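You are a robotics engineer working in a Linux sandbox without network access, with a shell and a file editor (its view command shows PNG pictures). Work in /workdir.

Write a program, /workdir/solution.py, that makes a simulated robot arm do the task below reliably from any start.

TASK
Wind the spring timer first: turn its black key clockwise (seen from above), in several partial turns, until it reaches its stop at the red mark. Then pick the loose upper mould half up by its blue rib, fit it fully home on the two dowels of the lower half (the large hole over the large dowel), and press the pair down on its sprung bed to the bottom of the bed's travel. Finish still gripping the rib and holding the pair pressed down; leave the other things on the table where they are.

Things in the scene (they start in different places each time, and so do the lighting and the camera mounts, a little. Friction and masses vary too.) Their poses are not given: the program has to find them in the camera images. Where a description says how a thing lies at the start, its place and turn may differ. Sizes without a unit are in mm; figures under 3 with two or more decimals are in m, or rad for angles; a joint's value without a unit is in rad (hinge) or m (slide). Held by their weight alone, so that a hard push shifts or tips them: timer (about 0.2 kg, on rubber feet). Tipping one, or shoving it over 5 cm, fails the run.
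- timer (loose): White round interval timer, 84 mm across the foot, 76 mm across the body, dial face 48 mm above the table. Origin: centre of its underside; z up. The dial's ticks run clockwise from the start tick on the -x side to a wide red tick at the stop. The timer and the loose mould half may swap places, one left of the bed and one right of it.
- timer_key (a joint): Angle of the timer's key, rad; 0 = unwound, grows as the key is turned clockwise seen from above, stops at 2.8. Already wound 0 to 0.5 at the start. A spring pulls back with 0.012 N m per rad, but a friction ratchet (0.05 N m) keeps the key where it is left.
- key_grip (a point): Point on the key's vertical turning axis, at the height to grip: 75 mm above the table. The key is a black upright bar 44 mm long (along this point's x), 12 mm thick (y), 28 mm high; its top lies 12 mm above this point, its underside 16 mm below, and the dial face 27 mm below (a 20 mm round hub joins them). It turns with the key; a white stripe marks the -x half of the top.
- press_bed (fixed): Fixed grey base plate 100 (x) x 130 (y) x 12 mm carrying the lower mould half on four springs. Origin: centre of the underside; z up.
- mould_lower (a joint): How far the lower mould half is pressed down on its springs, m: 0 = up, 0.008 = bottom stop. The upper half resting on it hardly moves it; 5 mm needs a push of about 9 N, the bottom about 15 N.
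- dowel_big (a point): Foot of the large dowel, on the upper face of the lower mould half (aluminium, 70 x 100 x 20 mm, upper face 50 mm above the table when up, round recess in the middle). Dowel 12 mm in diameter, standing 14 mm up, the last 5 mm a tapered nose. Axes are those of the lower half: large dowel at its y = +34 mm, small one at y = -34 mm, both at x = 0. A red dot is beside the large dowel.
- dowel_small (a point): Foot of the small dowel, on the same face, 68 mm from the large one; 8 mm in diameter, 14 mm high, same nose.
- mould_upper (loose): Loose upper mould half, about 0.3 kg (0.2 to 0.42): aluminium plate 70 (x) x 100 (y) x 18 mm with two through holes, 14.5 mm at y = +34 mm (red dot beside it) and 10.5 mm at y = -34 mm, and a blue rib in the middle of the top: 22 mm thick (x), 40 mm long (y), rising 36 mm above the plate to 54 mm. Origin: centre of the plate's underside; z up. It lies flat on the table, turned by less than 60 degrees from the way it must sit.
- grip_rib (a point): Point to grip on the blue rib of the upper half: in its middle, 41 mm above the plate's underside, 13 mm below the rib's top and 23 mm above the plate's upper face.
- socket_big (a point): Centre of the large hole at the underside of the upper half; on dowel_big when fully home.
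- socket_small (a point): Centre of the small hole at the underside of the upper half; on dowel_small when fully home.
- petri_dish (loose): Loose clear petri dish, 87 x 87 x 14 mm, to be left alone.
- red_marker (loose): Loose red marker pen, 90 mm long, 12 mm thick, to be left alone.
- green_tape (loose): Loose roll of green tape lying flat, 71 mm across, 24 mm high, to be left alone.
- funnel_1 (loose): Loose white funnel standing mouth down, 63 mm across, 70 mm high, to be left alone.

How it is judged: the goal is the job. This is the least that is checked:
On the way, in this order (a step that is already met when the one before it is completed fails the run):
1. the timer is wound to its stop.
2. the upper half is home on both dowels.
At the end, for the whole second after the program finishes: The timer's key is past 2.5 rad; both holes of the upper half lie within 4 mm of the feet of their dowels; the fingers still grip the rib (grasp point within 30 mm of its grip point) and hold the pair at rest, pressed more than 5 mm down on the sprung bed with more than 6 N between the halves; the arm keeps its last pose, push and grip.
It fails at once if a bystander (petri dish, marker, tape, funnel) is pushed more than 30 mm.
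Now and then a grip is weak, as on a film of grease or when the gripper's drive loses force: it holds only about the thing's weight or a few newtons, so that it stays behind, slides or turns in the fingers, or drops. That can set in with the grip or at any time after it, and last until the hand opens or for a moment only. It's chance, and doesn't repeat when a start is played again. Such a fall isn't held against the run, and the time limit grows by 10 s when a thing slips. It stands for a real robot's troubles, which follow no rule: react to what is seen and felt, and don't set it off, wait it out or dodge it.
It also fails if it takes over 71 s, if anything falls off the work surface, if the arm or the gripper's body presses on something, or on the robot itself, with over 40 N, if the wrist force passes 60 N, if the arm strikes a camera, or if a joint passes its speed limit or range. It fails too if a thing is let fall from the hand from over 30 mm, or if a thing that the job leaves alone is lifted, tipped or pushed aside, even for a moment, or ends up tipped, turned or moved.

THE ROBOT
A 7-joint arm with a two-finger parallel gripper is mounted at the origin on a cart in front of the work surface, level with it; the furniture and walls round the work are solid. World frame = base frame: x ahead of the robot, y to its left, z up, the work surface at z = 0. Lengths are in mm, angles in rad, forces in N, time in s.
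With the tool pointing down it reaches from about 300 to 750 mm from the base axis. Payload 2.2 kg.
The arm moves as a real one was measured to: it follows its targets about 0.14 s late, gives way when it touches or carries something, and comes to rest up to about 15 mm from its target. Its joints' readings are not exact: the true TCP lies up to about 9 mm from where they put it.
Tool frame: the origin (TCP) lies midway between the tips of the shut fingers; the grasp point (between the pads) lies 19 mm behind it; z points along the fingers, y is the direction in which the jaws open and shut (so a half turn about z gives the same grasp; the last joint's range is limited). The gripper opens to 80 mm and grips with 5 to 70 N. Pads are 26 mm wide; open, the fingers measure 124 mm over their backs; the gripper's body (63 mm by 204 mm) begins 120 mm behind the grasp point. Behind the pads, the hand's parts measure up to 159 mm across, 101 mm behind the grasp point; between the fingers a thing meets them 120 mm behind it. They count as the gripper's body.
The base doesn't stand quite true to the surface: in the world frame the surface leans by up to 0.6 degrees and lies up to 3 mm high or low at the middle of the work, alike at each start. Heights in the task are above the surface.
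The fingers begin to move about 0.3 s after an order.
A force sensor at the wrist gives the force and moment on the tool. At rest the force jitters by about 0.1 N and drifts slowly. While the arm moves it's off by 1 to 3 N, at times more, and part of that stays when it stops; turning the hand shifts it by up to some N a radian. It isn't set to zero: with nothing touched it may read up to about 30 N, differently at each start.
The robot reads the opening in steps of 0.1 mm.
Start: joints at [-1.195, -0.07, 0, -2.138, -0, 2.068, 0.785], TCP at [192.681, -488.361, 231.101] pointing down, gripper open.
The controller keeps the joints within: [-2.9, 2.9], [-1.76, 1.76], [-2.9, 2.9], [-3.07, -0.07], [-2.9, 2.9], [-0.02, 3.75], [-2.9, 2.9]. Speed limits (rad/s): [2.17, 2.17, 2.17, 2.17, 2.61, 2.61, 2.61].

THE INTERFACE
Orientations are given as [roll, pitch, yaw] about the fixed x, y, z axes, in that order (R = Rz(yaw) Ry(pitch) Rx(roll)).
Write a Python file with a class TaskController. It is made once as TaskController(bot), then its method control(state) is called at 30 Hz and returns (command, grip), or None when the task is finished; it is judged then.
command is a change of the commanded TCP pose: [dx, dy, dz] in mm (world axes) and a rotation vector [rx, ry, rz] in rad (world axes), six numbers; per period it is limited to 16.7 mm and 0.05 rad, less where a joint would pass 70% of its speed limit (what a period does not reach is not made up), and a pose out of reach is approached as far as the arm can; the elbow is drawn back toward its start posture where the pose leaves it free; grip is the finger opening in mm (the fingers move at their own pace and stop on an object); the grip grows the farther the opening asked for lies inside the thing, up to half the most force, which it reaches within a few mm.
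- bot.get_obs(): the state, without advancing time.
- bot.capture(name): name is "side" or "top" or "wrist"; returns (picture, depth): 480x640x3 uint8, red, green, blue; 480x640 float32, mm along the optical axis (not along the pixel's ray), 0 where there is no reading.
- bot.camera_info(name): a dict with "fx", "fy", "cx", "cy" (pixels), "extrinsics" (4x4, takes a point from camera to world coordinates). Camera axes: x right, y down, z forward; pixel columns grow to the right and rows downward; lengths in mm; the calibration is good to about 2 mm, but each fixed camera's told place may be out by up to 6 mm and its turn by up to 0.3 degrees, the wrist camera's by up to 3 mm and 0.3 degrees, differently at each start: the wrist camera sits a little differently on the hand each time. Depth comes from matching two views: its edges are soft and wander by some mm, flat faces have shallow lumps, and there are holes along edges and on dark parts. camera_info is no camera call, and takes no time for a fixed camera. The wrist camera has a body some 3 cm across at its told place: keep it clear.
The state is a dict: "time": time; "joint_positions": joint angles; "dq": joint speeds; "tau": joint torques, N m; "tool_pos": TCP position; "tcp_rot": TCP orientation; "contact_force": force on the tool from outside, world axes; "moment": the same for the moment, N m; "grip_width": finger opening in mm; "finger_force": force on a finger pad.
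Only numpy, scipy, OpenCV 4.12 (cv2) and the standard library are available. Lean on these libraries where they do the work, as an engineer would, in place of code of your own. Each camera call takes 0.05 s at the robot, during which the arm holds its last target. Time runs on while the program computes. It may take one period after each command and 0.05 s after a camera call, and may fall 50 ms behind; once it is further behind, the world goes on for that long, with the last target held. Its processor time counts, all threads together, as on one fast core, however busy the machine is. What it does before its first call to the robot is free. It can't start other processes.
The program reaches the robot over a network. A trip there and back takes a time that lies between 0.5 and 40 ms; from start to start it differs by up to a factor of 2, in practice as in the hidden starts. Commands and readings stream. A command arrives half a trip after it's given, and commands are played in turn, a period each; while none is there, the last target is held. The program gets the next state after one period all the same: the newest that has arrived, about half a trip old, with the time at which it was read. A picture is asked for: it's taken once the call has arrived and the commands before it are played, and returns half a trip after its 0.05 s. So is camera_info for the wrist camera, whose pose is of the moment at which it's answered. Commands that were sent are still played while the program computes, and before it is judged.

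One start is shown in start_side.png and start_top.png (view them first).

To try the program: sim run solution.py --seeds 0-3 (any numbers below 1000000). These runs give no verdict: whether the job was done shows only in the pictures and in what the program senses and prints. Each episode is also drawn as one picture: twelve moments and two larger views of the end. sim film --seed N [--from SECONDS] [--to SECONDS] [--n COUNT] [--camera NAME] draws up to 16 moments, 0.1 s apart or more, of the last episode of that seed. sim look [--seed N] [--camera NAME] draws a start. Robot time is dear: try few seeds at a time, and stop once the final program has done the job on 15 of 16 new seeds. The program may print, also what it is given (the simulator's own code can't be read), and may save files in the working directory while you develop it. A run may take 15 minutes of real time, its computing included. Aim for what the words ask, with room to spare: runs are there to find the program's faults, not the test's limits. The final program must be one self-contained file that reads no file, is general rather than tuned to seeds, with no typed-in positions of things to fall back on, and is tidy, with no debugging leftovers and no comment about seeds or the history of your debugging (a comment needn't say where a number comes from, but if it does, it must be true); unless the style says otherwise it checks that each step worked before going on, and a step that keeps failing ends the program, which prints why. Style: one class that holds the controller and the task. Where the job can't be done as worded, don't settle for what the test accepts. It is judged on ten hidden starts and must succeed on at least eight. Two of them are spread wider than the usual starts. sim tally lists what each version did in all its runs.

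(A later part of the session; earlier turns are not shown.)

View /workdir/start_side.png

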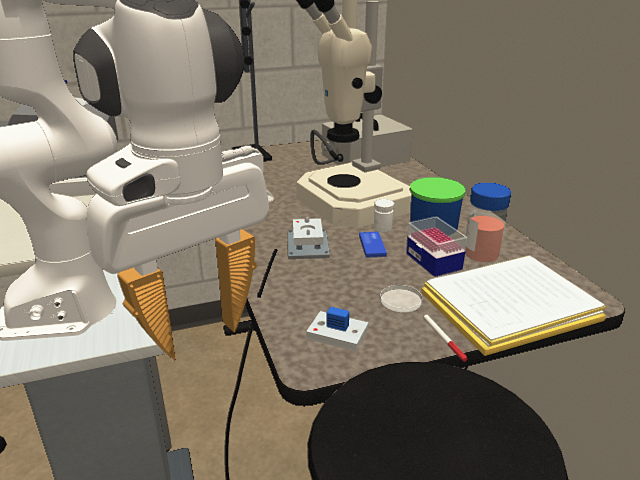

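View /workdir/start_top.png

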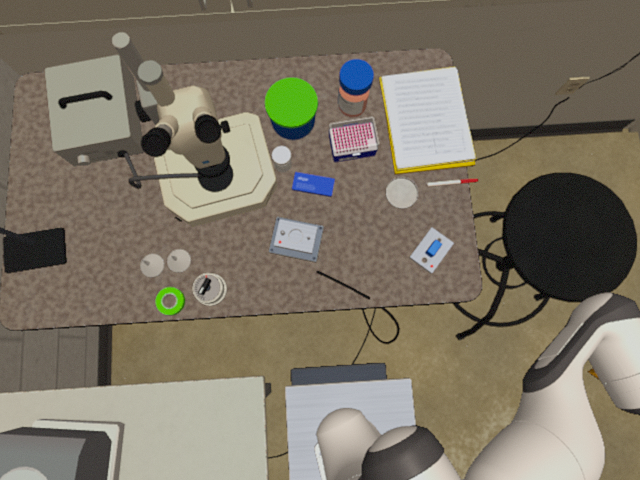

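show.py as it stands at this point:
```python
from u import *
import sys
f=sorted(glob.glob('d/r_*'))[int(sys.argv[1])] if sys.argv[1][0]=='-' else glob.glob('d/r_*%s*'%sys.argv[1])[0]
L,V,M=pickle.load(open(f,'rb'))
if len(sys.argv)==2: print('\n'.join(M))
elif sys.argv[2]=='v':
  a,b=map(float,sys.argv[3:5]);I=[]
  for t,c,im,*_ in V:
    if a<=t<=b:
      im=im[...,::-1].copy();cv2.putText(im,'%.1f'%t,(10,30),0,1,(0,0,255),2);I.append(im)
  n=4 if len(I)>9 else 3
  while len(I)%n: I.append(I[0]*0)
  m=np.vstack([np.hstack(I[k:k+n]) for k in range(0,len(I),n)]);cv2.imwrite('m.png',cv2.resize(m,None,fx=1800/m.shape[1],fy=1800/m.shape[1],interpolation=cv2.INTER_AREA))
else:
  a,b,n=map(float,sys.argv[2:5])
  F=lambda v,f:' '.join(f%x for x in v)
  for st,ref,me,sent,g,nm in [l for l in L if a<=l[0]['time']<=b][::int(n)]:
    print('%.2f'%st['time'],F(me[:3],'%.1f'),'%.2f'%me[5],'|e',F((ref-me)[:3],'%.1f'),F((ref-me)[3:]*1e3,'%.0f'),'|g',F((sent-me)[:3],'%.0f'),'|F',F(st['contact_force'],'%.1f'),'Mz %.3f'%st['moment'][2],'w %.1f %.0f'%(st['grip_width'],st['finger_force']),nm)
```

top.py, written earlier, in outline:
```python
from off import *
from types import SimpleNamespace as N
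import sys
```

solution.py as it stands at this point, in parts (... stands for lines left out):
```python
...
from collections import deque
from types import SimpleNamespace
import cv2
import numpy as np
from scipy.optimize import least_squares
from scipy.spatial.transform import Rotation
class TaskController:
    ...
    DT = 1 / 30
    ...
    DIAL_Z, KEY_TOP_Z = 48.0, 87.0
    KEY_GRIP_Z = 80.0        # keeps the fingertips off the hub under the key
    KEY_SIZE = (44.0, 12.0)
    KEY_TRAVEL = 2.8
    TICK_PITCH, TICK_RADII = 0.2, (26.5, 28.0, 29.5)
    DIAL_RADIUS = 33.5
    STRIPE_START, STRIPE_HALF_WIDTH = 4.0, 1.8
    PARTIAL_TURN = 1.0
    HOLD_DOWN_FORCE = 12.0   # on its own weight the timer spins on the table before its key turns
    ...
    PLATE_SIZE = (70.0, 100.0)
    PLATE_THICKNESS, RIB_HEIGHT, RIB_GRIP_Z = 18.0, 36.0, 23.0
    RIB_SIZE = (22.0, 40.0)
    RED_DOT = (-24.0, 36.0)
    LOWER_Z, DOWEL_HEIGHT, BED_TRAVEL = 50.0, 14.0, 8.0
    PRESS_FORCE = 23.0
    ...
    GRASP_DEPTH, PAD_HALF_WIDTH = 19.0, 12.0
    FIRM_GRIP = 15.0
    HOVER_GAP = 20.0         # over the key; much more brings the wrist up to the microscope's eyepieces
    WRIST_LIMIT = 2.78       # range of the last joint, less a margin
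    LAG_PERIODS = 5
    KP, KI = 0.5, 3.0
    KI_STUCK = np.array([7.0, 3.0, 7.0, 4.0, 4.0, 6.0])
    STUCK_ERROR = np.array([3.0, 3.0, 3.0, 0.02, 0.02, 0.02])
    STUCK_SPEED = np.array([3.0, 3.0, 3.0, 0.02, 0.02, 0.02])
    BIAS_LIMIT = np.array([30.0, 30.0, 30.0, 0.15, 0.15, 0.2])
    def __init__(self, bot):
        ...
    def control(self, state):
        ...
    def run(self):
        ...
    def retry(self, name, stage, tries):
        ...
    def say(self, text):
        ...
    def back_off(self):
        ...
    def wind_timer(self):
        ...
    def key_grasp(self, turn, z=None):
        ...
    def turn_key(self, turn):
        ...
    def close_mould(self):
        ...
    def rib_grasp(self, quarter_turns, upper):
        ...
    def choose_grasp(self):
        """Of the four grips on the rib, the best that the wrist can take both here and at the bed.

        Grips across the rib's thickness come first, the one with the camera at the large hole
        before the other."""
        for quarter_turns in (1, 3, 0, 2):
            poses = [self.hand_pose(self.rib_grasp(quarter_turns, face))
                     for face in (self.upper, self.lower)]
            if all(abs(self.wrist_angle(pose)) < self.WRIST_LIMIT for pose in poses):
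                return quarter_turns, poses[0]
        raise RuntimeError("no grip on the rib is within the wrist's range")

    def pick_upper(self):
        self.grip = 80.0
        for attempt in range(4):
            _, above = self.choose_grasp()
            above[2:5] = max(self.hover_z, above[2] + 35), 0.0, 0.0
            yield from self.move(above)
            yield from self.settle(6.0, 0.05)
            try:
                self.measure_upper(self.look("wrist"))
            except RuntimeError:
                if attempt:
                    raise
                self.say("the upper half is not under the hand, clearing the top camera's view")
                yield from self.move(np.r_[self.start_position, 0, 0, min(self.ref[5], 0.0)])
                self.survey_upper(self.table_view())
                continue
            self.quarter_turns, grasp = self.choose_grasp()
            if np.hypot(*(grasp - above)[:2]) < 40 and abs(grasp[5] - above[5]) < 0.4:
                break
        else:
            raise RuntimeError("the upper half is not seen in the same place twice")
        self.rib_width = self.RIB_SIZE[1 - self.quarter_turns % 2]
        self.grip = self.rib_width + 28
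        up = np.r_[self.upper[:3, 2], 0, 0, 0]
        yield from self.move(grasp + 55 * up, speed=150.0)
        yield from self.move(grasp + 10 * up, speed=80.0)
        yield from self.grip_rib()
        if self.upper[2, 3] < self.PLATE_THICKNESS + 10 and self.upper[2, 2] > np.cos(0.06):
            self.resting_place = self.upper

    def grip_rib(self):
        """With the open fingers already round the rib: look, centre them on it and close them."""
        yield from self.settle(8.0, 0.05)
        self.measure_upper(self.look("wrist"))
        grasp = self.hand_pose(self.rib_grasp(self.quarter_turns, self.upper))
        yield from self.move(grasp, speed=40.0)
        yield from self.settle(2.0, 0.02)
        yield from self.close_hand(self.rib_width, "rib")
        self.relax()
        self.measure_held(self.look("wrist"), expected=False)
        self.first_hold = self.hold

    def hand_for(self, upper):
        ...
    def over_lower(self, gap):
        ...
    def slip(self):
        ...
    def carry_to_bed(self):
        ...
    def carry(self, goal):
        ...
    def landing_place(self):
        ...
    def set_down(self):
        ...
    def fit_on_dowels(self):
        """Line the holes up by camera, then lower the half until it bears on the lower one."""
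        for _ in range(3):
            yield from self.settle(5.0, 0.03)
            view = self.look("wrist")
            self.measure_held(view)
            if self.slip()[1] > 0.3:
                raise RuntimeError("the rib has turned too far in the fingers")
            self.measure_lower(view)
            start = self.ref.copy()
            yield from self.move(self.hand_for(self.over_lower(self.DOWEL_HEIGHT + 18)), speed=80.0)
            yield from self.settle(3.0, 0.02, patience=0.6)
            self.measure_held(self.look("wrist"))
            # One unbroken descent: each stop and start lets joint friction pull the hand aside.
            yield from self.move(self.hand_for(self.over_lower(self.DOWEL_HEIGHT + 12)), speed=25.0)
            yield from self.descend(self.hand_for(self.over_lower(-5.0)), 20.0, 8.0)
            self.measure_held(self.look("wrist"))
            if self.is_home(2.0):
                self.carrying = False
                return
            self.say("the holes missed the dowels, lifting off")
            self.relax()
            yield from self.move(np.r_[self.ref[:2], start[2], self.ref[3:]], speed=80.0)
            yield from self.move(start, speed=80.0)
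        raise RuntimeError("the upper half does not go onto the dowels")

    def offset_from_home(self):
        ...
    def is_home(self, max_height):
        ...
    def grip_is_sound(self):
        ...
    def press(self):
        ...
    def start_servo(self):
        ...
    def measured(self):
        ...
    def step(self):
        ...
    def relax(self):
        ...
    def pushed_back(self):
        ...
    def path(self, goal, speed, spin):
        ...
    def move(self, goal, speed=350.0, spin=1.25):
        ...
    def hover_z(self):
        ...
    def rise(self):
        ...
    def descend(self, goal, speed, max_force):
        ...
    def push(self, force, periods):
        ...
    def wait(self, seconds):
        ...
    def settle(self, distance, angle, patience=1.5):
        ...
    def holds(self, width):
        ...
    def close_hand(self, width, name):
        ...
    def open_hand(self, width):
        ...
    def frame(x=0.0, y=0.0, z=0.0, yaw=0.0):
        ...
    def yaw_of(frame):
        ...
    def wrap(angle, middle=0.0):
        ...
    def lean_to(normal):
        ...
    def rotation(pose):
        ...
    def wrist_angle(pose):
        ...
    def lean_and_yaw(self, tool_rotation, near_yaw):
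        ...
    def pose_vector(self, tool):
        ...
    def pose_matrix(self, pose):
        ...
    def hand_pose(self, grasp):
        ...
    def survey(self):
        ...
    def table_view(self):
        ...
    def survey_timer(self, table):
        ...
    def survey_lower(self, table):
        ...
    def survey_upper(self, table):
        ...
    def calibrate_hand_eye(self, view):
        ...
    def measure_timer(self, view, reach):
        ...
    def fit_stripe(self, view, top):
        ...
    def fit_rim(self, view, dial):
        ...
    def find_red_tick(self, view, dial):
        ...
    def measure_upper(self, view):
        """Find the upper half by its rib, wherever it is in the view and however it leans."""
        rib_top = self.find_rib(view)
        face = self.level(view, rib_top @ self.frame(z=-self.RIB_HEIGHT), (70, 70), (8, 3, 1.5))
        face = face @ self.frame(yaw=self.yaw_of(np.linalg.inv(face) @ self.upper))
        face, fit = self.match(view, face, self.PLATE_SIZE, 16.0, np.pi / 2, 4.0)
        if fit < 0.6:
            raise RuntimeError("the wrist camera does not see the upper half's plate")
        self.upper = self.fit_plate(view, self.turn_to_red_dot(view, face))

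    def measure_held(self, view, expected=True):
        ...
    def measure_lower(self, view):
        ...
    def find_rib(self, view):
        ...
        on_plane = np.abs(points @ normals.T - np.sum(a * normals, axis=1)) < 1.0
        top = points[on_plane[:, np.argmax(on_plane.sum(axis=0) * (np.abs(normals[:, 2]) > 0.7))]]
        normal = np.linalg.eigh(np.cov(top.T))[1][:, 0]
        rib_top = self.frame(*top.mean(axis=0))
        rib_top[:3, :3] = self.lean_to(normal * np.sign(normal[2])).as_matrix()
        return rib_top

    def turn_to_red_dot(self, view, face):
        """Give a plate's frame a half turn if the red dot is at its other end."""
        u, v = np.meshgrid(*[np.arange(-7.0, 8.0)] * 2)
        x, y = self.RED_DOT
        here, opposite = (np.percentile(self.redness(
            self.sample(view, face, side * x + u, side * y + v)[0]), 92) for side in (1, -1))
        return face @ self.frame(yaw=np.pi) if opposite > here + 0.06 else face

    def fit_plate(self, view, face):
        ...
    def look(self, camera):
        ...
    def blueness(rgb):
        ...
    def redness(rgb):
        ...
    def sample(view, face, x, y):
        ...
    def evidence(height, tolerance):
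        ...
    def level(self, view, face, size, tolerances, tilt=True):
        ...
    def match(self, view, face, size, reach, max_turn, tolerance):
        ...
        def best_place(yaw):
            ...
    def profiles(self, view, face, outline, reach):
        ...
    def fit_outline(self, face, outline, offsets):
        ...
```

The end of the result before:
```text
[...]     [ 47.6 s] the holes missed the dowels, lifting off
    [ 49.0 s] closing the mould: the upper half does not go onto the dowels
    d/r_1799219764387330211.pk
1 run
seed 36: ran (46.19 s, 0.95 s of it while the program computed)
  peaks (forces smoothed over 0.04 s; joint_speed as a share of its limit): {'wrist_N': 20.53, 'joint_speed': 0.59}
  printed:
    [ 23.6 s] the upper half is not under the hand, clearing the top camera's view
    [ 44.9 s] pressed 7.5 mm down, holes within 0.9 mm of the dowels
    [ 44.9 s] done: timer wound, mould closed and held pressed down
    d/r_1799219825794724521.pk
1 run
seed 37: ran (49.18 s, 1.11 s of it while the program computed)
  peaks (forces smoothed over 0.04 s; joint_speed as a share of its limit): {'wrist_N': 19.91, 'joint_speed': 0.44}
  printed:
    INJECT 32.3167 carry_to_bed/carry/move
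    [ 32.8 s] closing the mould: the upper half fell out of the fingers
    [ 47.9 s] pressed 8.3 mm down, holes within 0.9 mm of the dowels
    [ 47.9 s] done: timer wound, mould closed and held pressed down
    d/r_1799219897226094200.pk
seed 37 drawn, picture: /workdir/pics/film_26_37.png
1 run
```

```bash
cd /workdir; for k in 541049536 387330211; do python3 show.py $k | grep -v -e "key" -e "fit 44" | head -32; echo; done; python3 show.py 541049536 v 32 39.5; cp m.png m2.png; python3 show.py 387330211 v 29 36; python3 -c "
import cv2,numpy as np
cv2.imwrite('m.png',np.vstack([cv2.imread('m2.png'),cv2.imread('m.png')]))"
```

View /workdir/m.png

```text
      fit 70.0 30.0 0.88
      fit 70.0 10.0 0.71
      shift [-0.5  0.   0. ]
      fit 70.0 16.0 0.91
 25.1 upper  [ 562.926 -150.939   20.483   -1.863   -0.018    0.01 ]
      fit 70.0 16.0 0.94
 27.0 upper  [ 562.983 -148.899   20.651   -1.862   -0.018    0.006]
      fit 70.0 16.0 0.92
 29.4 hold   [ 1.713 -0.099  4.65   1.577 -0.003  0.002] home 252.7 -46.5
      fit 70.0 16.0 0.89
 31.3 hold   [ 1.708 -0.092  4.624  1.577  0.001  0.002] home 252.6 -24.6
      fit 70.0 16.0 0.88
 34.9 hold   [ 1.63  -0.136  4.658  1.574  0.     0.004] home 29.1 35.3
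      fit 70.0 26.0 0.76
 34.9 lower  [548.879  75.593  52.409   0.158   0.      0.   ]
      fit 70.0 16.0 0.89
 36.3 hold   [ 1.674 -0.169  4.625  1.575  0.002  0.003] home 1.0 30.7
      fit 70.0 16.0 0.90
 38.9 hold   [ 2.389 -0.264  4.437  1.572 -0.035  0.009] home 0.3 6.7
 38.9 SAY the holes missed the dowels, lifting off
      fit 70.0 16.0 0.90
 40.6 hold   [ 1.656 -0.162  4.691  1.575 -0.002  0.005] home 25.7 33.9
      fit 70.0 26.0 0.78
 40.6 lower  [548.803  75.451  52.438   0.158   0.      0.   ]
      fit 70.0 16.0 0.91
 42.0 hold   [ 1.621 -0.186  4.701  1.575 -0.003  0.004] home 1.7 31.1
      fit 70.0 16.0 0.90
 44.5 hold   [ 2.442 -0.265  4.506  1.572 -0.04   0.007] home 0.4 6.2
 44.5 SAY the holes missed the dowels, lifting off
      fit 70.0 16.0 0.89
 46.5 hold   [ 1.637 -0.177  4.667  1.576 -0.003  0.005] home 25.5 34.1
      fit 70.0 26.0 0.77

      fit 70.0 30.0 0.81
      fit 70.0 10.0 0.73
      shift [-0.25  -2.375  0.   ]
      fit 70.0 16.0 0.86
 22.1 upper  [442.217 184.295  21.072   1.61   -0.02   -0.004]
      fit 70.0 16.0 0.90
 24.2 upper  [441.571 184.561  20.771   1.614  -0.019  -0.002]
      fit 70.0 16.0 0.95
 26.0 hold   [ 0.438 -0.42   3.697 -3.141  0.002 -0.001] home 311.9 -46.4
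      fit 70.0 16.0 0.87
 27.3 hold   [ 0.412 -0.396  3.652 -3.141  0.007 -0.001] home 311.4 -25.4
      fit 70.0 16.0 0.93
 31.6 hold   [ 0.465 -0.292  3.787 -3.141  0.003 -0.001] home 26.2 35.5
      fit 70.0 26.0 0.69
 31.6 lower  [515.027 -76.266  53.128  -0.024   0.      0.   ]
      fit 70.0 16.0 0.89
 33.1 hold   [ 0.452 -0.305  3.569 -3.141  0.01  -0.001] home 2.9 31.9
      fit 70.0 16.0 0.91
 35.6 hold   [ 1.253  0.407  2.829  3.133 -0.023 -0.038] home 0.5 6.4
 35.6 SAY the holes missed the dowels, lifting off
      fit 70.0 16.0 0.87
 37.5 hold   [ 1.174 -0.136  3.035  3.14  -0.015 -0.011] home 28.9 29.5
      fit 70.0 26.0 0.72
 37.5 lower  [515.301 -76.418  53.25   -0.021   0.      0.   ]
      fit 70.0 16.0 0.91
 39.0 hold   [ 1.22  -0.134  3.216  3.141 -0.024 -0.008] home 3.4 33.2
      fit 70.0 16.0 0.89
 41.5 hold   [ 3.059  0.406  1.849  3.131 -0.095 -0.037] home 0.7 6.2
 41.5 SAY the holes missed the dowels, lifting off
      fit 70.0 16.0 0.86
 43.6 hold   [ 3.3   -0.111  2.01   3.133 -0.105 -0.011] home 26.2 30.5
      fit 70.0 26.0 0.70
```

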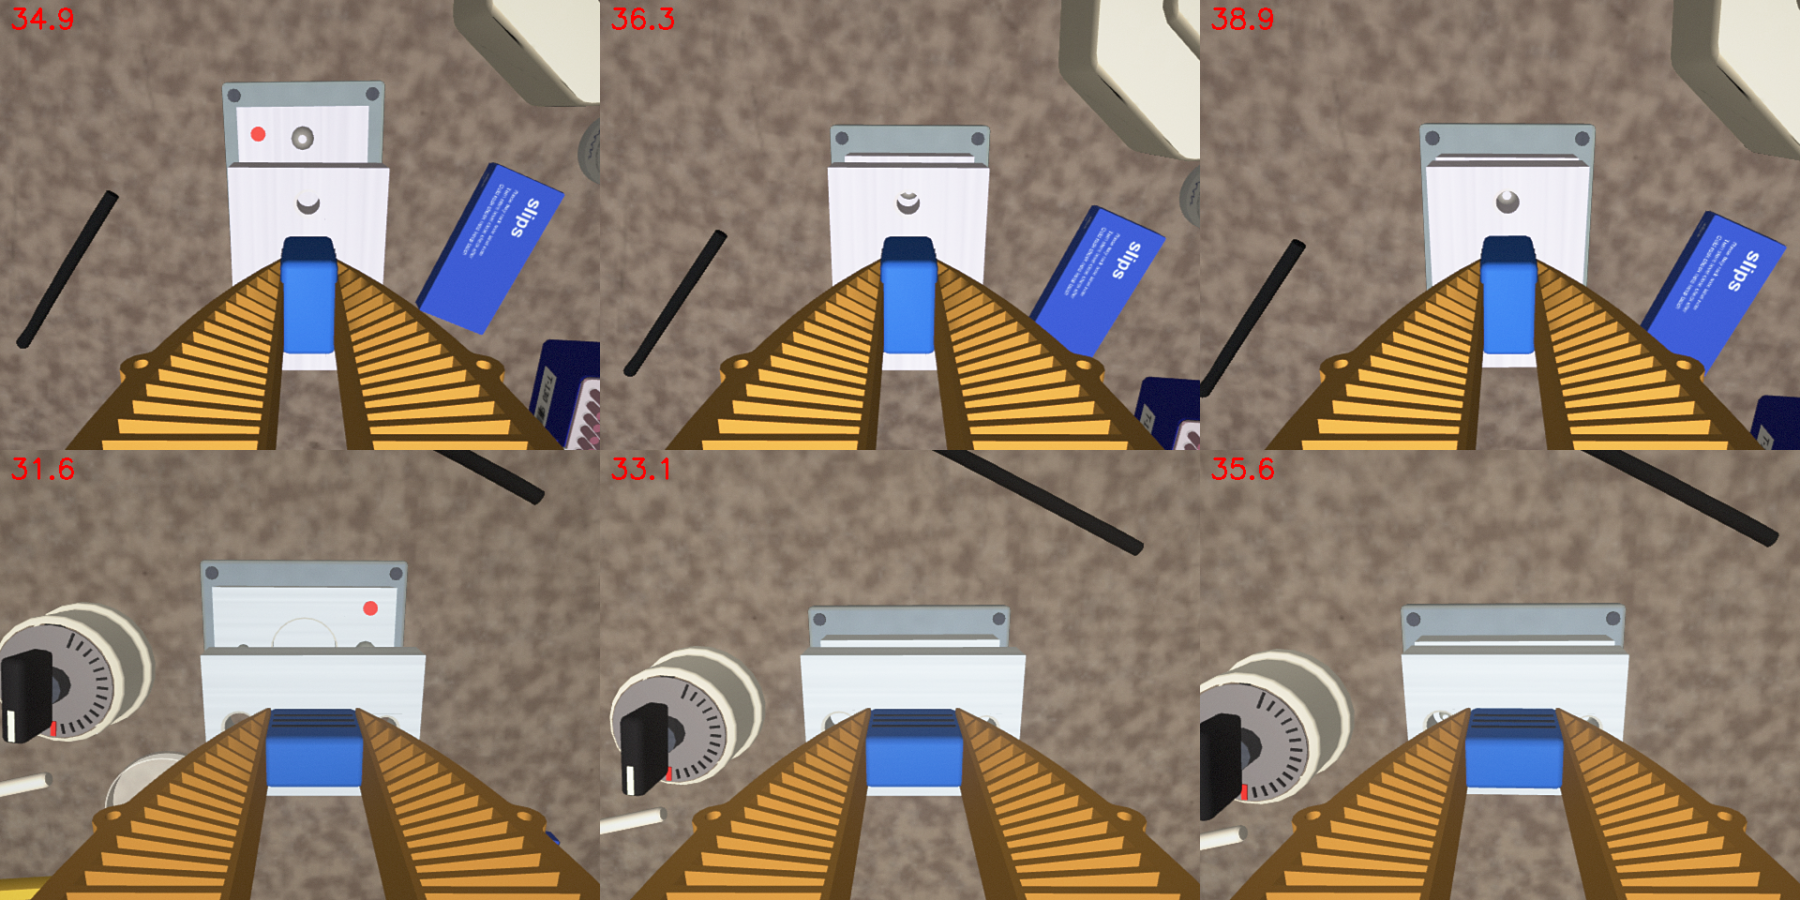

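```bash
cd /workdir; python3 - <<'E'
s=open('solution.py').read()
def R(a,b):
    global s
    assert s.count(a)==1,a
    s=s.replace(a,b)
R('''            try:
                self.measure_upper(self.look("wrist"))
''','''            view = self.look("wrist")
            try:
                self.measure_upper(view)
''')
R('''            self.quarter_turns, grasp = self.choose_grasp()
''','''            self.upper = self.turn_to_red_dot(view, self.upper, margin=0.15)
            self.quarter_turns, grasp = self.choose_grasp()
''')
R("self.upper = self.fit_plate(view, self.turn_to_red_dot(view, face))","self.upper = self.fit_plate(view, face)")
R('''"""Find the upper half by its rib, wherever it is in the view and however it leans."""''','''"""Find the upper half by its rib, even if it leans. Its ends are taken to be as they were."""''')
R("def turn_to_red_dot(self, view, face):","def turn_to_red_dot(self, view, face, margin=0.0):")
R("if opposite > here + 0.06 else","if opposite > max(here, 0.0) + margin else")
R('''        here, opposite = (np.percentile(self.redness(
            self.sample(view, face, side * x + u, side * y + v)[0]), 92) for side in (1, -1))
''','''        patches = (self.sample(view, face, side * x + u, side * y + v)[0] for side in (1, -1))
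        here, opposite = (np.percentile(self.redness(patch), 94) for patch in patches)
''')
open('solution.py','w').write(s)
E
cat > top3.py <<'E'
from top import *
def sc(c,view,face):
    u, v = np.meshgrid(*[np.arange(-7.0, 8.0)] * 2);x,y=c.RED_DOT
    return np.array([np.percentile(c.redness(c.sample(view, face, s * x + u, s * y + v)[0]),94) for s in (1,-1)])
for f,im,dp,pose,lens,M in tops():
    c=TC(None);c.look=lambda n:N(rgb=im.astype('f'),depth=dp,pose=pose.copy(),lens=lens)
    c.survey();v=c.table_view().view;o=[sc(c,v,c.lower),sc(c,v,c.upper)]
    L,V,M=pickle.load(open(f,'rb'))
    tt=[float(m[:5]) for m in M if ' upper ' in m and 'SAY' not in m]
    if tt:
      t,n,im2,dp2,p2,l2,tool=min(V,key=lambda v:abs(v[0]-tt[0]));w=N(rgb=im2.astype('f'),depth=dp2,pose=p2,lens=l2)
      c.measure_upper(w);o.append(sc(c,w,c.upper))
      b=c.blueness(w.rgb);g=np.meshgrid(np.arange(-8,8.),np.arange(-15,15.));o.append(np.median(c.blueness(c.sample(w,c.upper@c.frame(z=36),*g)[0])).round(2))
    print(f[-9:-3],*o)
E
python3 top3.py
mk(){ cat solution.py wrap.txt | sed "$2" > alt$1.py; sim run alt$1.py --seeds $1 | grep -v -e "key is" -e drawn; }
mk 32 's/in (1, 3, 0, 2)/in (3,)/'
mk 13 's/in (1, 3, 0, 2)/in (0, 2)/'; python3 show.py -2 | grep -e hold -e lower;  python3 show.py -1 | grep -e hold -e lower
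```

```text
566189 [ 0.279 -0.081] [ 0.28  -0.089]
412645 [ 0.289 -0.031] [ 0.264 -0.03 ] [ 0.426 -0.017] 0.47
799473 [ 0.295 -0.033] [ 0.282 -0.035] [ 0.404 -0.018] 0.43
545617 [ 0.262 -0.041] [ 0.256 -0.042] [ 0.565 -0.03 ] 0.54
986539 [ 0.274 -0.017] [ 0.22  -0.027] [ 0.453 -0.03 ] 0.43
537775 [ 0.258 -0.05 ] [ 0.239 -0.05 ] [ 0.488 -0.037] 0.45
036415 [ 0.309 -0.018] [ 0.334 -0.004] [ 0.464 -0.017] 0.51
715564 [ 0.254 -0.032] [ 0.204 -0.031] [ 0.474 -0.045] 0.43
849848 [ 0.32  -0.065] [ 0.27  -0.062] [ 0.398 -0.039] 0.44
523143 [ 0.281 -0.011] [ 0.312 -0.012] [ 0.546 -0.016] 0.56
260346 [ 0.364 -0.008] [ 0.343 -0.014] [ 0.508 -0.004] 0.49
399719 [ 0.271 -0.054] [ 0.262 -0.055]
772738 [ 0.341 -0.028] [ 0.039 -0.024] [ 0.441 -0.016] 0.51
075215 [ 0.312 -0.021] [ 0.282 -0.021] [ 0.559 -0.015] 0.57
259503 [ 0.237 -0.06 ] [ 0.273 -0.06 ]
362350 [ 0.295 -0.059] [ 0.301 -0.066] [ 0.441 -0.047] 0.5
724521 [ 0.327 -0.065] [ 0.325 -0.067] [ 0.457 -0.038] 0.5
094200 [ 0.314 -0.03 ] [ 0.304 -0.029] [ 0.429 -0.019] 0.51
seed 32: ran (45.13 s, 0.83 s of it while the program computed)
  peaks (forces smoothed over 0.04 s; joint_speed as a share of its limit): {'wrist_N': 20.92, 'joint_speed': 0.68}
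  printed:
    [ 43.8 s] pressed 8.4 mm down, holes within 0.6 mm of the dowels
    [ 43.8 s] done: timer wound, mould closed and held pressed down
    d/r_1799220011082479537.pk
1 run
seed 13: ran (37.81 s, 0.57 s of it while the program computed)
  peaks (forces smoothed over 0.04 s; joint_speed as a share of its limit): {'wrist_N': 21.17, 'joint_speed': 0.42}
  printed:
    [ 36.5 s] pressed 8.6 mm down, holes within 0.5 mm of the dowels
    [ 36.5 s] done: timer wound, mould closed and held pressed down
    d/r_1799220088765547311.pk
1 run
 30.4 hold   [ 1.357 -0.123  4.619 -1.569  0.     0.003] home 276.7 -46.4
 32.2 hold   [ 1.362 -0.102  4.629 -1.568 -0.     0.003] home 276.3 -24.5
 38.0 hold   [ 1.289 -0.009  4.65  -1.569 -0.001  0.004] home 27.6 35.0
 38.0 lower  [549.707  75.99   53.209   0.161   0.      0.   ]
 39.3 hold   [ 1.293  0.001  4.622 -1.568  0.001  0.003] home 1.1 32.0
 42.6 hold   [ 1.302 -0.264  4.433 -1.562  0.006  0.015] home 0.8 -2.7
 43.7 hold   [ 1.146 -0.374  4.222 -1.565  0.003  0.022] home 0.6 -8.4
 25.9 hold   [ 0.168 -0.479  3.745 -0.     0.001 -0.001] home 298.1 -46.3
 27.0 hold   [ 0.172 -0.44   3.808  0.    -0.     0.002] home 297.8 -24.3
 30.5 hold   [ 0.122 -0.354  3.68   0.001  0.008  0.002] home 27.9 34.1
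 30.5 lower  [515.719 -75.846  53.935  -0.021   0.      0.   ]
 31.9 hold   [ 0.085 -0.372  3.493  0.     0.017 -0.   ] home 1.5 30.5
 35.3 hold   [ 0.027 -0.23   3.423 -0.003  0.017 -0.004] home 0.8 -3.0
 36.4 hold   [-0.182 -0.22   3.268  0.     0.013 -0.004] home 0.5 -8.6
```

```bash
cd /workdir; sed -n 1,480p solution.py; awk 'length>100{print FILENAME": "FNR": "length}' solution.py
```

```text
"""Wind the spring timer, then fit the upper mould half on its dowels and press it down.

The top camera finds the things roughly and the wrist camera measures them closely. A thing's
pose is a 4x4 frame on one of its flat, upward faces. A hand pose is the six numbers
[x, y, z, lean about x, lean about y, yaw], with the yaw not wrapped. Units: mm, rad, N, s.
"""
from collections import deque
from types import SimpleNamespace

import cv2
import numpy as np
from scipy.optimize import least_squares
from scipy.spatial.transform import Rotation


class TaskController:
    """The task is a generator that yields one command per period. A step that fails raises
    RuntimeError; the stage it belongs to tries again a few times, then the program gives up."""

    DT = 1 / 30

    # Timer
    DIAL_Z, KEY_TOP_Z = 48.0, 87.0
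    KEY_GRIP_Z = 80.0        # keeps the fingertips off the hub under the key
    KEY_SIZE = (44.0, 12.0)
    KEY_TRAVEL = 2.8
    TICK_PITCH, TICK_RADII = 0.2, (26.5, 28.0, 29.5)
    DIAL_RADIUS = 33.5
    STRIPE_START, STRIPE_HALF_WIDTH = 4.0, 1.8
    PARTIAL_TURN = 1.0
    HOLD_DOWN_FORCE = 12.0   # on its own weight the timer spins on the table before its key turns

    # Mould
    PLATE_SIZE = (70.0, 100.0)
    PLATE_THICKNESS, RIB_HEIGHT, RIB_GRIP_Z = 18.0, 36.0, 23.0
    RIB_SIZE = (22.0, 40.0)
    RED_DOT = (-24.0, 36.0)
    LOWER_Z, DOWEL_HEIGHT, BED_TRAVEL = 50.0, 14.0, 8.0
    PRESS_FORCE = 23.0

    # Arm and hand
    GRASP_DEPTH, PAD_HALF_WIDTH = 19.0, 12.0
    FIRM_GRIP = 15.0
    HOVER_GAP = 20.0         # over the key; much more brings the wrist up to the microscope's eyepieces
    WRIST_LIMIT = 2.78       # range of the last joint, less a margin
    LAG_PERIODS = 5
    KP, KI = 0.5, 3.0
    KI_STUCK = np.array([7.0, 3.0, 7.0, 4.0, 4.0, 6.0])
    STUCK_ERROR = np.array([3.0, 3.0, 3.0, 0.02, 0.02, 0.02])
    STUCK_SPEED = np.array([3.0, 3.0, 3.0, 0.02, 0.02, 0.02])
    BIAS_LIMIT = np.array([30.0, 30.0, 30.0, 0.15, 0.15, 0.2])

    def __init__(self, bot):
        self.bot = bot
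        self.task = self.run()
        self.state = None
        self.grip = 80.0
        self.carrying = False
        self.stop_yaw = None
        self.rng = np.random.default_rng(0)

    def control(self, state):
        self.state = state
        return next(self.task, None)

    # ------------------------------------------------------------------ the task

    def run(self):
        self.start_servo()
        try:
            self.survey()
            yield from self.retry("winding the timer", self.wind_timer, 3)
            yield from self.retry("closing the mould", self.close_mould, 5)
            self.say("done: timer wound, mould closed and held pressed down")
        except RuntimeError as error:
            self.say(f"giving up: {error}")

    def retry(self, name, stage, tries):
        for _ in range(tries):
            try:
                return (yield from stage())
            except RuntimeError as error:
                self.say(f"{name}: {error}")
                reason = error
                yield from self.back_off()
        raise RuntimeError(f"{name} failed {tries} times, last because {reason}")

    def say(self, text):
        print(f"[{self.state['time']:5.1f} s] {text}")

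    def back_off(self):
        """Set down whatever is held, let go, and rise clear of the things on the table."""
        self.relax()
        if self.carrying and self.holds(self.rib_width):
            yield from self.set_down()
        self.carrying = False
        yield from self.open_hand(max(self.grip, self.state["grip_width"] + 25))
        self.relax()
        yield from self.rise()

    def wind_timer(self):
        """Grip the key, turn it part of the way, let go and look, until it is at the red tick."""
        self.grip = 80.0
        yield from self.move(self.key_grasp(self.KEY_TRAVEL, self.hover_z))
        yield from self.settle(5.0, 0.05)
        first_look, rough = self.stop_yaw is None, self.key[:2, 3]
        if first_look:
            self.calibrate_hand_eye(self.look("wrist"))
        to_go = self.measure_timer(self.look("wrist"), 36.0)
        if first_look:
            # The top camera's error is much the same for all three things.
            for face in (self.upper, self.lower):
                face[:2, 3] += self.key[:2, 3] - rough
        for _ in range(7):
            self.say(f"key is {to_go:.2f} rad from its stop")
            if to_go < 0.06:
                break
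            turns_left = np.ceil(to_go / self.PARTIAL_TURN)
            turn = to_go / turns_left + (0.07 if turns_left == 1 else 0.0)
            yield from self.turn_key(turn)
            to_go = self.measure_timer(self.look("wrist"), 12.0)
        else:
            raise RuntimeError("the key does not reach its stop")
        self.grip = 80.0
        yield from self.rise()
        to_go = self.measure_timer(self.look("wrist"), 12.0)
        if to_go > 0.1:
            raise RuntimeError(f"seen from above, the key is still {to_go:.2f} rad short")

    def key_grasp(self, turn, z=None):
        """The hand pose on the key that is nearest to the present one and leaves room to turn."""
        grasps = [self.hand_pose(self.key @ self.frame(z=self.KEY_GRIP_Z - self.KEY_TOP_Z, yaw=yaw))
                  for yaw in (0.0, np.pi)]
        grasps = [g for g in grasps if abs(self.wrist_angle(g)) < self.WRIST_LIMIT]
        roomy = [g for g in grasps if self.wrist_angle(g) + turn < self.WRIST_LIMIT]
        grasp = (min(roomy, key=lambda g: abs(g[5] - self.ref[5])) if roomy
                 else min(grasps, key=self.wrist_angle))
        if z is not None:
            grasp[2] = z
        return grasp

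    def turn_key(self, turn):
        grasp = self.key_grasp(turn)
        if abs(grasp[5] - self.ref[5]) > 0.4 and self.ref[2] < self.hover_z - 8:
            yield from self.rise()
        self.grip = 44.0
        if self.ref[2] > self.hover_z - 8:
            yield from self.move(self.key_grasp(turn, self.hover_z - 8))
        yield from self.move(grasp, speed=80.0)
        yield from self.settle(2.5, 0.03, patience=1.0)
        yield from self.close_hand(self.KEY_SIZE[1], "key")
        yield from self.push(self.HOLD_DOWN_FORCE, 1)
        self.servoed[:3] = False
        goal = self.ref.copy()
        goal[5] -= turn
        yield from self.move(goal, spin=1.1)
        yield from self.wait(0.2)
        self.relax()
        yield from self.open_hand(self.state["grip_width"] + 30)

    def close_mould(self):
        yield from self.pick_upper()
        if not self.is_home(3.0):
            yield from self.carry_to_bed()
            yield from self.fit_on_dowels()
        yield from self.press()

    def rib_grasp(self, quarter_turns, upper):
        return upper @ self.frame(z=self.RIB_GRIP_Z + 1.0, yaw=quarter_turns * np.pi / 2)

    def choose_grasp(self):
        """Of the four grips on the rib, the best that the wrist can take both here and at the bed.

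        Grips across the rib's thickness come first, the one with the camera at the large hole
        before the other."""
        for quarter_turns in (1, 3, 0, 2):
            poses = [self.hand_pose(self.rib_grasp(quarter_turns, face))
                     for face in (self.upper, self.lower)]
            if all(abs(self.wrist_angle(pose)) < self.WRIST_LIMIT for pose in poses):
                return quarter_turns, poses[0]
        raise RuntimeError("no grip on the rib is within the wrist's range")

    def pick_upper(self):
        self.grip = 80.0
        for attempt in range(4):
            _, above = self.choose_grasp()
            above[2:5] = max(self.hover_z, above[2] + 35), 0.0, 0.0
            yield from self.move(above)
            yield from self.settle(6.0, 0.05)
            view = self.look("wrist")
            try:
                self.measure_upper(view)
            except RuntimeError:
                if attempt:
                    raise
                self.say("the upper half is not under the hand, clearing the top camera's view")
                yield from self.move(np.r_[self.start_position, 0, 0, min(self.ref[5], 0.0)])
                self.survey_upper(self.table_view())
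                continue
            self.upper = self.turn_to_red_dot(view, self.upper, margin=0.15)
            self.quarter_turns, grasp = self.choose_grasp()
            if np.hypot(*(grasp - above)[:2]) < 40 and abs(grasp[5] - above[5]) < 0.4:
                break
        else:
            raise RuntimeError("the upper half is not seen in the same place twice")
        self.rib_width = self.RIB_SIZE[1 - self.quarter_turns % 2]
        self.grip = self.rib_width + 28
        up = np.r_[self.upper[:3, 2], 0, 0, 0]
        yield from self.move(grasp + 55 * up, speed=150.0)
        yield from self.move(grasp + 10 * up, speed=80.0)
        yield from self.grip_rib()
        if self.upper[2, 3] < self.PLATE_THICKNESS + 10 and self.upper[2, 2] > np.cos(0.06):
            self.resting_place = self.upper

    def grip_rib(self):
        """With the open fingers already round the rib: look, centre them on it and close them."""
        yield from self.settle(8.0, 0.05)
        self.measure_upper(self.look("wrist"))
        grasp = self.hand_pose(self.rib_grasp(self.quarter_turns, self.upper))
        yield from self.move(grasp, speed=40.0)
        yield from self.settle(2.0, 0.02)
        yield from self.close_hand(self.rib_width, "rib")
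        self.relax()
        self.measure_held(self.look("wrist"), expected=False)
        self.first_hold = self.hold

    def hand_for(self, upper):
        """The hand pose that puts the held half at the given pose."""
        return self.pose_vector(upper @ np.linalg.inv(self.hold))

    def over_lower(self, gap):
        """The upper half's pose, lined up with the lower half, with this gap between the two."""
        return self.lower @ self.frame(z=self.PLATE_THICKNESS + gap)

    def slip(self):
        """How far (mm, rad) the half has moved in the fingers since it was gripped."""
        shift = np.linalg.inv(self.first_hold) @ self.hold
        return np.linalg.norm(shift[:3, 3]), Rotation.from_matrix(shift[:3, :3]).magnitude()

    def carry_to_bed(self):
        self.carrying = True
        yield from self.move(self.ref + [0, 0, 22, 0, 0, 0], speed=80.0)
        yield from self.settle(8.0, 0.05)
        self.measure_held(self.look("wrist"))
        shift, turn = self.slip()
        if shift > 4 or turn > 0.1:
            raise RuntimeError(f"the rib slips on lifting ({shift:.0f} mm, {turn:.2f} rad)")
        if self.state["finger_force"] < self.FIRM_GRIP:
            raise RuntimeError("the fingers have lost their force on the rib")

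        # Stop short of the bed, so that the camera sees past the held half to the lower one.
        goal = self.hand_for(self.over_lower(self.DOWEL_HEIGHT + 18))
        goal[:2] -= 28 * np.array([np.cos(goal[5]), np.sin(goal[5])])
        yield from self.carry(goal)

    def carry(self, goal):
        """Move the held half up, across and down, high enough for the dowels and the key."""
        path = np.linspace(self.ref[:2], goal[:2], 30)
        near_key = np.linalg.norm(path - self.key[:2, 3], axis=1).min() < 90
        underside = (self.KEY_TOP_Z if near_key else self.LOWER_Z + self.DOWEL_HEIGHT) + 20
        hanging = self.PLATE_THICKNESS + self.hold[2, 3] + 60 * np.hypot(*self.upper[:2, 2])
        z = max(underside + hanging, goal[2])
        yield from self.move(np.r_[self.ref[:2], z, self.ref[3:]], speed=110.0)
        yield from self.move(np.r_[goal[:2], z, goal[3:]], speed=220.0)
        if z > goal[2] + 6:
            yield from self.move(goal, speed=100.0)

    def landing_place(self):
        """Where to look first for a half that has just fallen: flat, straight below the hand."""
        held = self.pose_matrix(self.measured()) @ self.hold
        on_bed = np.linalg.norm(held[:2, 3] - self.lower[:2, 3]) < 70
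        z = self.PLATE_THICKNESS + on_bed * (self.LOWER_Z + self.DOWEL_HEIGHT)
        return self.frame(*held[:2, 3], z, self.yaw_of(held))

    def set_down(self):
        """Lower the held half onto the table where it last lay flat."""
        self.carrying = False
        goal = self.hand_for(self.resting_place)
        if np.hypot(*(goal - self.ref)[:2]) > 10:
            yield from self.carry(goal + [0, 0, 30, 0, 0, 0])
        yield from self.descend(goal - [0, 0, 6, 0, 0, 0], 40.0, 6.0)
        self.upper = self.resting_place

    def fit_on_dowels(self):
        """Line the holes up by camera, then lower the half until it bears on the lower one."""
        for _ in range(3):
            yield from self.settle(5.0, 0.03)
            view = self.look("wrist")
            self.measure_held(view)
            if self.slip()[1] > 0.3:
                raise RuntimeError("the rib has turned too far in the fingers")
            self.measure_lower(view)
            start = self.ref.copy()
            yield from self.move(self.hand_for(self.over_lower(self.DOWEL_HEIGHT + 18)), speed=80.0)
            yield from self.settle(3.0, 0.02, patience=0.6)
            self.measure_held(self.look("wrist"))
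            # One unbroken descent: each stop and start lets joint friction pull the hand aside.
            yield from self.move(self.hand_for(self.over_lower(self.DOWEL_HEIGHT + 12)), speed=25.0)
            yield from self.descend(self.hand_for(self.over_lower(-5.0)), 20.0, 8.0)
            self.measure_held(self.look("wrist"))
            if self.is_home(2.0):
                self.carrying = False
                return
            self.say("the holes missed the dowels, lifting off")
            self.relax()
            yield from self.move(np.r_[self.ref[:2], start[2], self.ref[3:]], speed=80.0)
            yield from self.move(start, speed=80.0)
        raise RuntimeError("the upper half does not go onto the dowels")

    def offset_from_home(self):
        """The worse hole's distance from its dowel's axis, and its height over the unpressed bed."""
        holes = np.array([[0, y, -self.PLATE_THICKNESS, 1] for y in (34.0, -34.0)])
        offsets = holes @ (np.linalg.inv(self.lower) @ self.upper).T - holes * [0, 1, 0, 0]
        return np.hypot(offsets[:, 0], offsets[:, 1]).max(), offsets[:, 2].max()

    def is_home(self, max_height):
        aside, height = self.offset_from_home()
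        return aside < 4.0 and height < max_height

    def grip_is_sound(self):
        shift, turn = self.slip()
        return (shift < 2.0 and turn < 0.08 and self.holds(self.rib_width)
                and self.state["finger_force"] > self.FIRM_GRIP)

    def press(self):
        """Push well past the force of the springs, and check the bed's travel and the grip."""
        for _ in range(3):
            if not self.grip_is_sound():
                self.say("the grip on the rib has given way, gripping it afresh")
                self.relax()
                yield from self.open_hand(self.rib_width + 20)
                yield from self.move(self.ref + [0, 0, 18, 0, 0, 0], speed=60.0)
                yield from self.grip_rib()
            yield from self.push(self.PRESS_FORCE, 10)
            self.measure_held(self.look("wrist"))
            yield self.step()
            if self.grip_is_sound():
                break
        else:
            raise RuntimeError("the grip keeps giving way under the push")
        aside, height = self.offset_from_home()
        self.say(f"pressed {-height:.1f} mm down, holes within {aside:.1f} mm of the dowels")
        if not self.is_home(2.0 - self.BED_TRAVEL):
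            raise RuntimeError("the pair is not at the bottom of the bed's travel")

    # ------------------------------------------------------------------ arm and hand

    def start_servo(self):
        tool = self.frame()
        tool[:3, :3] = Rotation.from_euler("xyz", self.state["tcp_rot"]).as_matrix()
        tool[:3, 3] = self.state["tool_pos"]
        self.camera_in_tool = np.linalg.inv(tool) @ self.bot.camera_info("wrist")["extrinsics"]
        self.camera_shift = np.zeros(3)
        self.ref = self.pose_vector(tool)
        self.sent = self.ref.copy()
        self.recent_refs = deque([self.ref.copy()], self.LAG_PERIODS)
        self.bias = np.zeros(6)
        self.recent_poses = deque(maxlen=3)
        self.servoed = np.ones(6, bool)
        self.push_force = self.push_depth = 0.0
        self.start_position = self.ref[:3].copy()

    def measured(self):
        rotation = Rotation.from_euler("xyz", self.state["tcp_rot"])
        lean_and_yaw = self.lean_and_yaw(rotation.as_matrix(), self.ref[5])
        return np.r_[self.state["tool_pos"], lean_and_yaw]

    def step(self):
        """One period's command: the reference plus a PI correction for joint friction and sag."""
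        self.recent_poses.append(self.measured())
        error = (self.recent_refs[0] - self.recent_poses[-1]) * self.servoed
        self.recent_refs.append(self.ref.copy())
        # An axis that friction holds still needs its correction built up faster.
        speed = np.abs(self.recent_poses[-1] - self.recent_poses[0]) / (2 * self.DT)
        stuck_error = np.clip(error, -self.STUCK_ERROR, self.STUCK_ERROR) * (speed < self.STUCK_SPEED)
        drift = np.clip(error, -2 * self.STUCK_ERROR, 2 * self.STUCK_ERROR)
        self.bias += (self.KI * drift + self.KI_STUCK * stuck_error) * self.DT
        self.bias = np.clip(self.bias, -self.BIAS_LIMIT, self.BIAS_LIMIT)
        change = self.ref + self.bias + self.KP * error - self.sent
        if self.push_force:
            # The arm is a soft spring: the force follows how far the target lies below the hand.
            rate = np.clip(7.0 * (self.push_force - self.pushed_back()), -45.0, 45.0)
            self.push_depth = np.clip(self.push_depth + rate * self.DT, 0.0, 20 + 2 * self.push_force)
            change[2] -= self.push_depth
        change /= max(1.0, np.linalg.norm(change[:3]) / 16.0, np.linalg.norm(change[3:]) / 0.048)
        before = self.rotation(self.sent)
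        self.sent = self.sent + change
        turn = (self.rotation(self.sent) * before.inv()).as_rotvec()
        return np.r_[change[:3], turn], self.grip

    def relax(self):
        """Take the pose the hand has as the reference, which ends any push."""
        self.ref = self.measured()
        self.recent_refs.extend([self.ref.copy()] * self.LAG_PERIODS)
        self.bias = np.clip(self.bias, -self.BIAS_LIMIT / 5, self.BIAS_LIMIT / 5)
        self.servoed[:] = True
        self.push_force = self.push_depth = 0.0

    def pushed_back(self):
        """The upward force on the hand since the last contact began."""
        return self.state["contact_force"][2] - self.free_force

    def path(self, goal, speed, spin):
        """Poses, one per period, along a straight line with smooth ends."""
        change = goal - self.ref
        cruise = max(np.linalg.norm(change[:3]) / speed, np.linalg.norm(change[3:]) / spin)
        periods = int(cruise / self.DT) + 1
        pace = np.convolve(np.ones(periods), np.hanning(int(np.clip(periods, 8, 20))))
        return self.ref + np.outer(np.cumsum(pace) / pace.sum(), change)

    def move(self, goal, speed=350.0, spin=1.25):
        """A move that expects to touch nothing new; a knock or a lost load ends it."""
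        usual_force = self.state["contact_force"].copy()
        for self.ref in self.path(goal, speed, spin):
            yield self.step()
            jolt = self.state["contact_force"] - usual_force
            usual_force += jolt * self.DT
            if np.linalg.norm(jolt) > 15:
                raise RuntimeError("the hand ran into something")
            if self.carrying and not self.holds(self.rib_width):
                self.upper = self.landing_place()
                raise RuntimeError("the upper half fell out of the fingers")

    @property
    def hover_z(self):
        return self.key[2, 3] + self.HOVER_GAP

    def rise(self):
        goal = self.ref.copy()
        goal[2] = max(self.hover_z, goal[2])
        yield from self.move(goal, speed=110.0)
        yield from self.settle(6.0, 0.05)

    def descend(self, goal, speed, max_force):
        """Go down towards the goal until the hand is pushed back with the given force."""
        self.free_force = self.state["contact_force"][2]
        poses = self.path(goal, speed, 0.5)
        for self.ref in np.vstack([poses, np.tile(poses[-1], (12, 1))]):
            yield self.step()
            if self.pushed_back() > max_force:
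                break
        self.servoed[:3] = False
        yield from self.wait(0.2)

    def push(self, force, periods):
        """Press straight down, and keep doing so; return once the force has held for a while."""
        self.ref[[0, 1, 5]] = self.measured()[[0, 1, 5]]
        self.servoed[:] = True, True, False, True, True, True
        self.push_force = force
        steady = 0
        for _ in range(100):
            yield self.step()
            steady = steady + 1 if abs(self.pushed_back() - force) < 2.0 else 0
            if steady >= periods:
                return
        raise RuntimeError("the pressing force does not build up")

    def wait(self, seconds):
        for _ in range(round(seconds / self.DT)):
            yield self.step()

    def settle(self, distance, angle, patience=1.5):
        """Wait until the hand is still and close to its reference, or the patience runs out."""
        steady = 0
        for _ in range(round(patience / self.DT)):
            last = self.measured()
            yield self.step()
            now = self.measured()
            error = (self.ref - now) * self.servoed
            close = np.linalg.norm(error[:3]) < distance and np.linalg.norm(error[3:]) < angle
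            still = np.linalg.norm((now - last)[:3]) < 8 * self.DT
            steady = steady + 1 if close and still else 0
            if steady >= 3:
                return

    def holds(self, width):
        return -4 < self.state["grip_width"] - width < 8

    def close_hand(self, width, name):
        self.grip = 0.0
solution.py: 44: 104
solution.py: 311: 101
solution.py: 375: 102
solution.py: 383: 102
solution.py: 579: 103
solution.py: 675: 101
solution.py: 697: 102
solution.py: 754: 101
```

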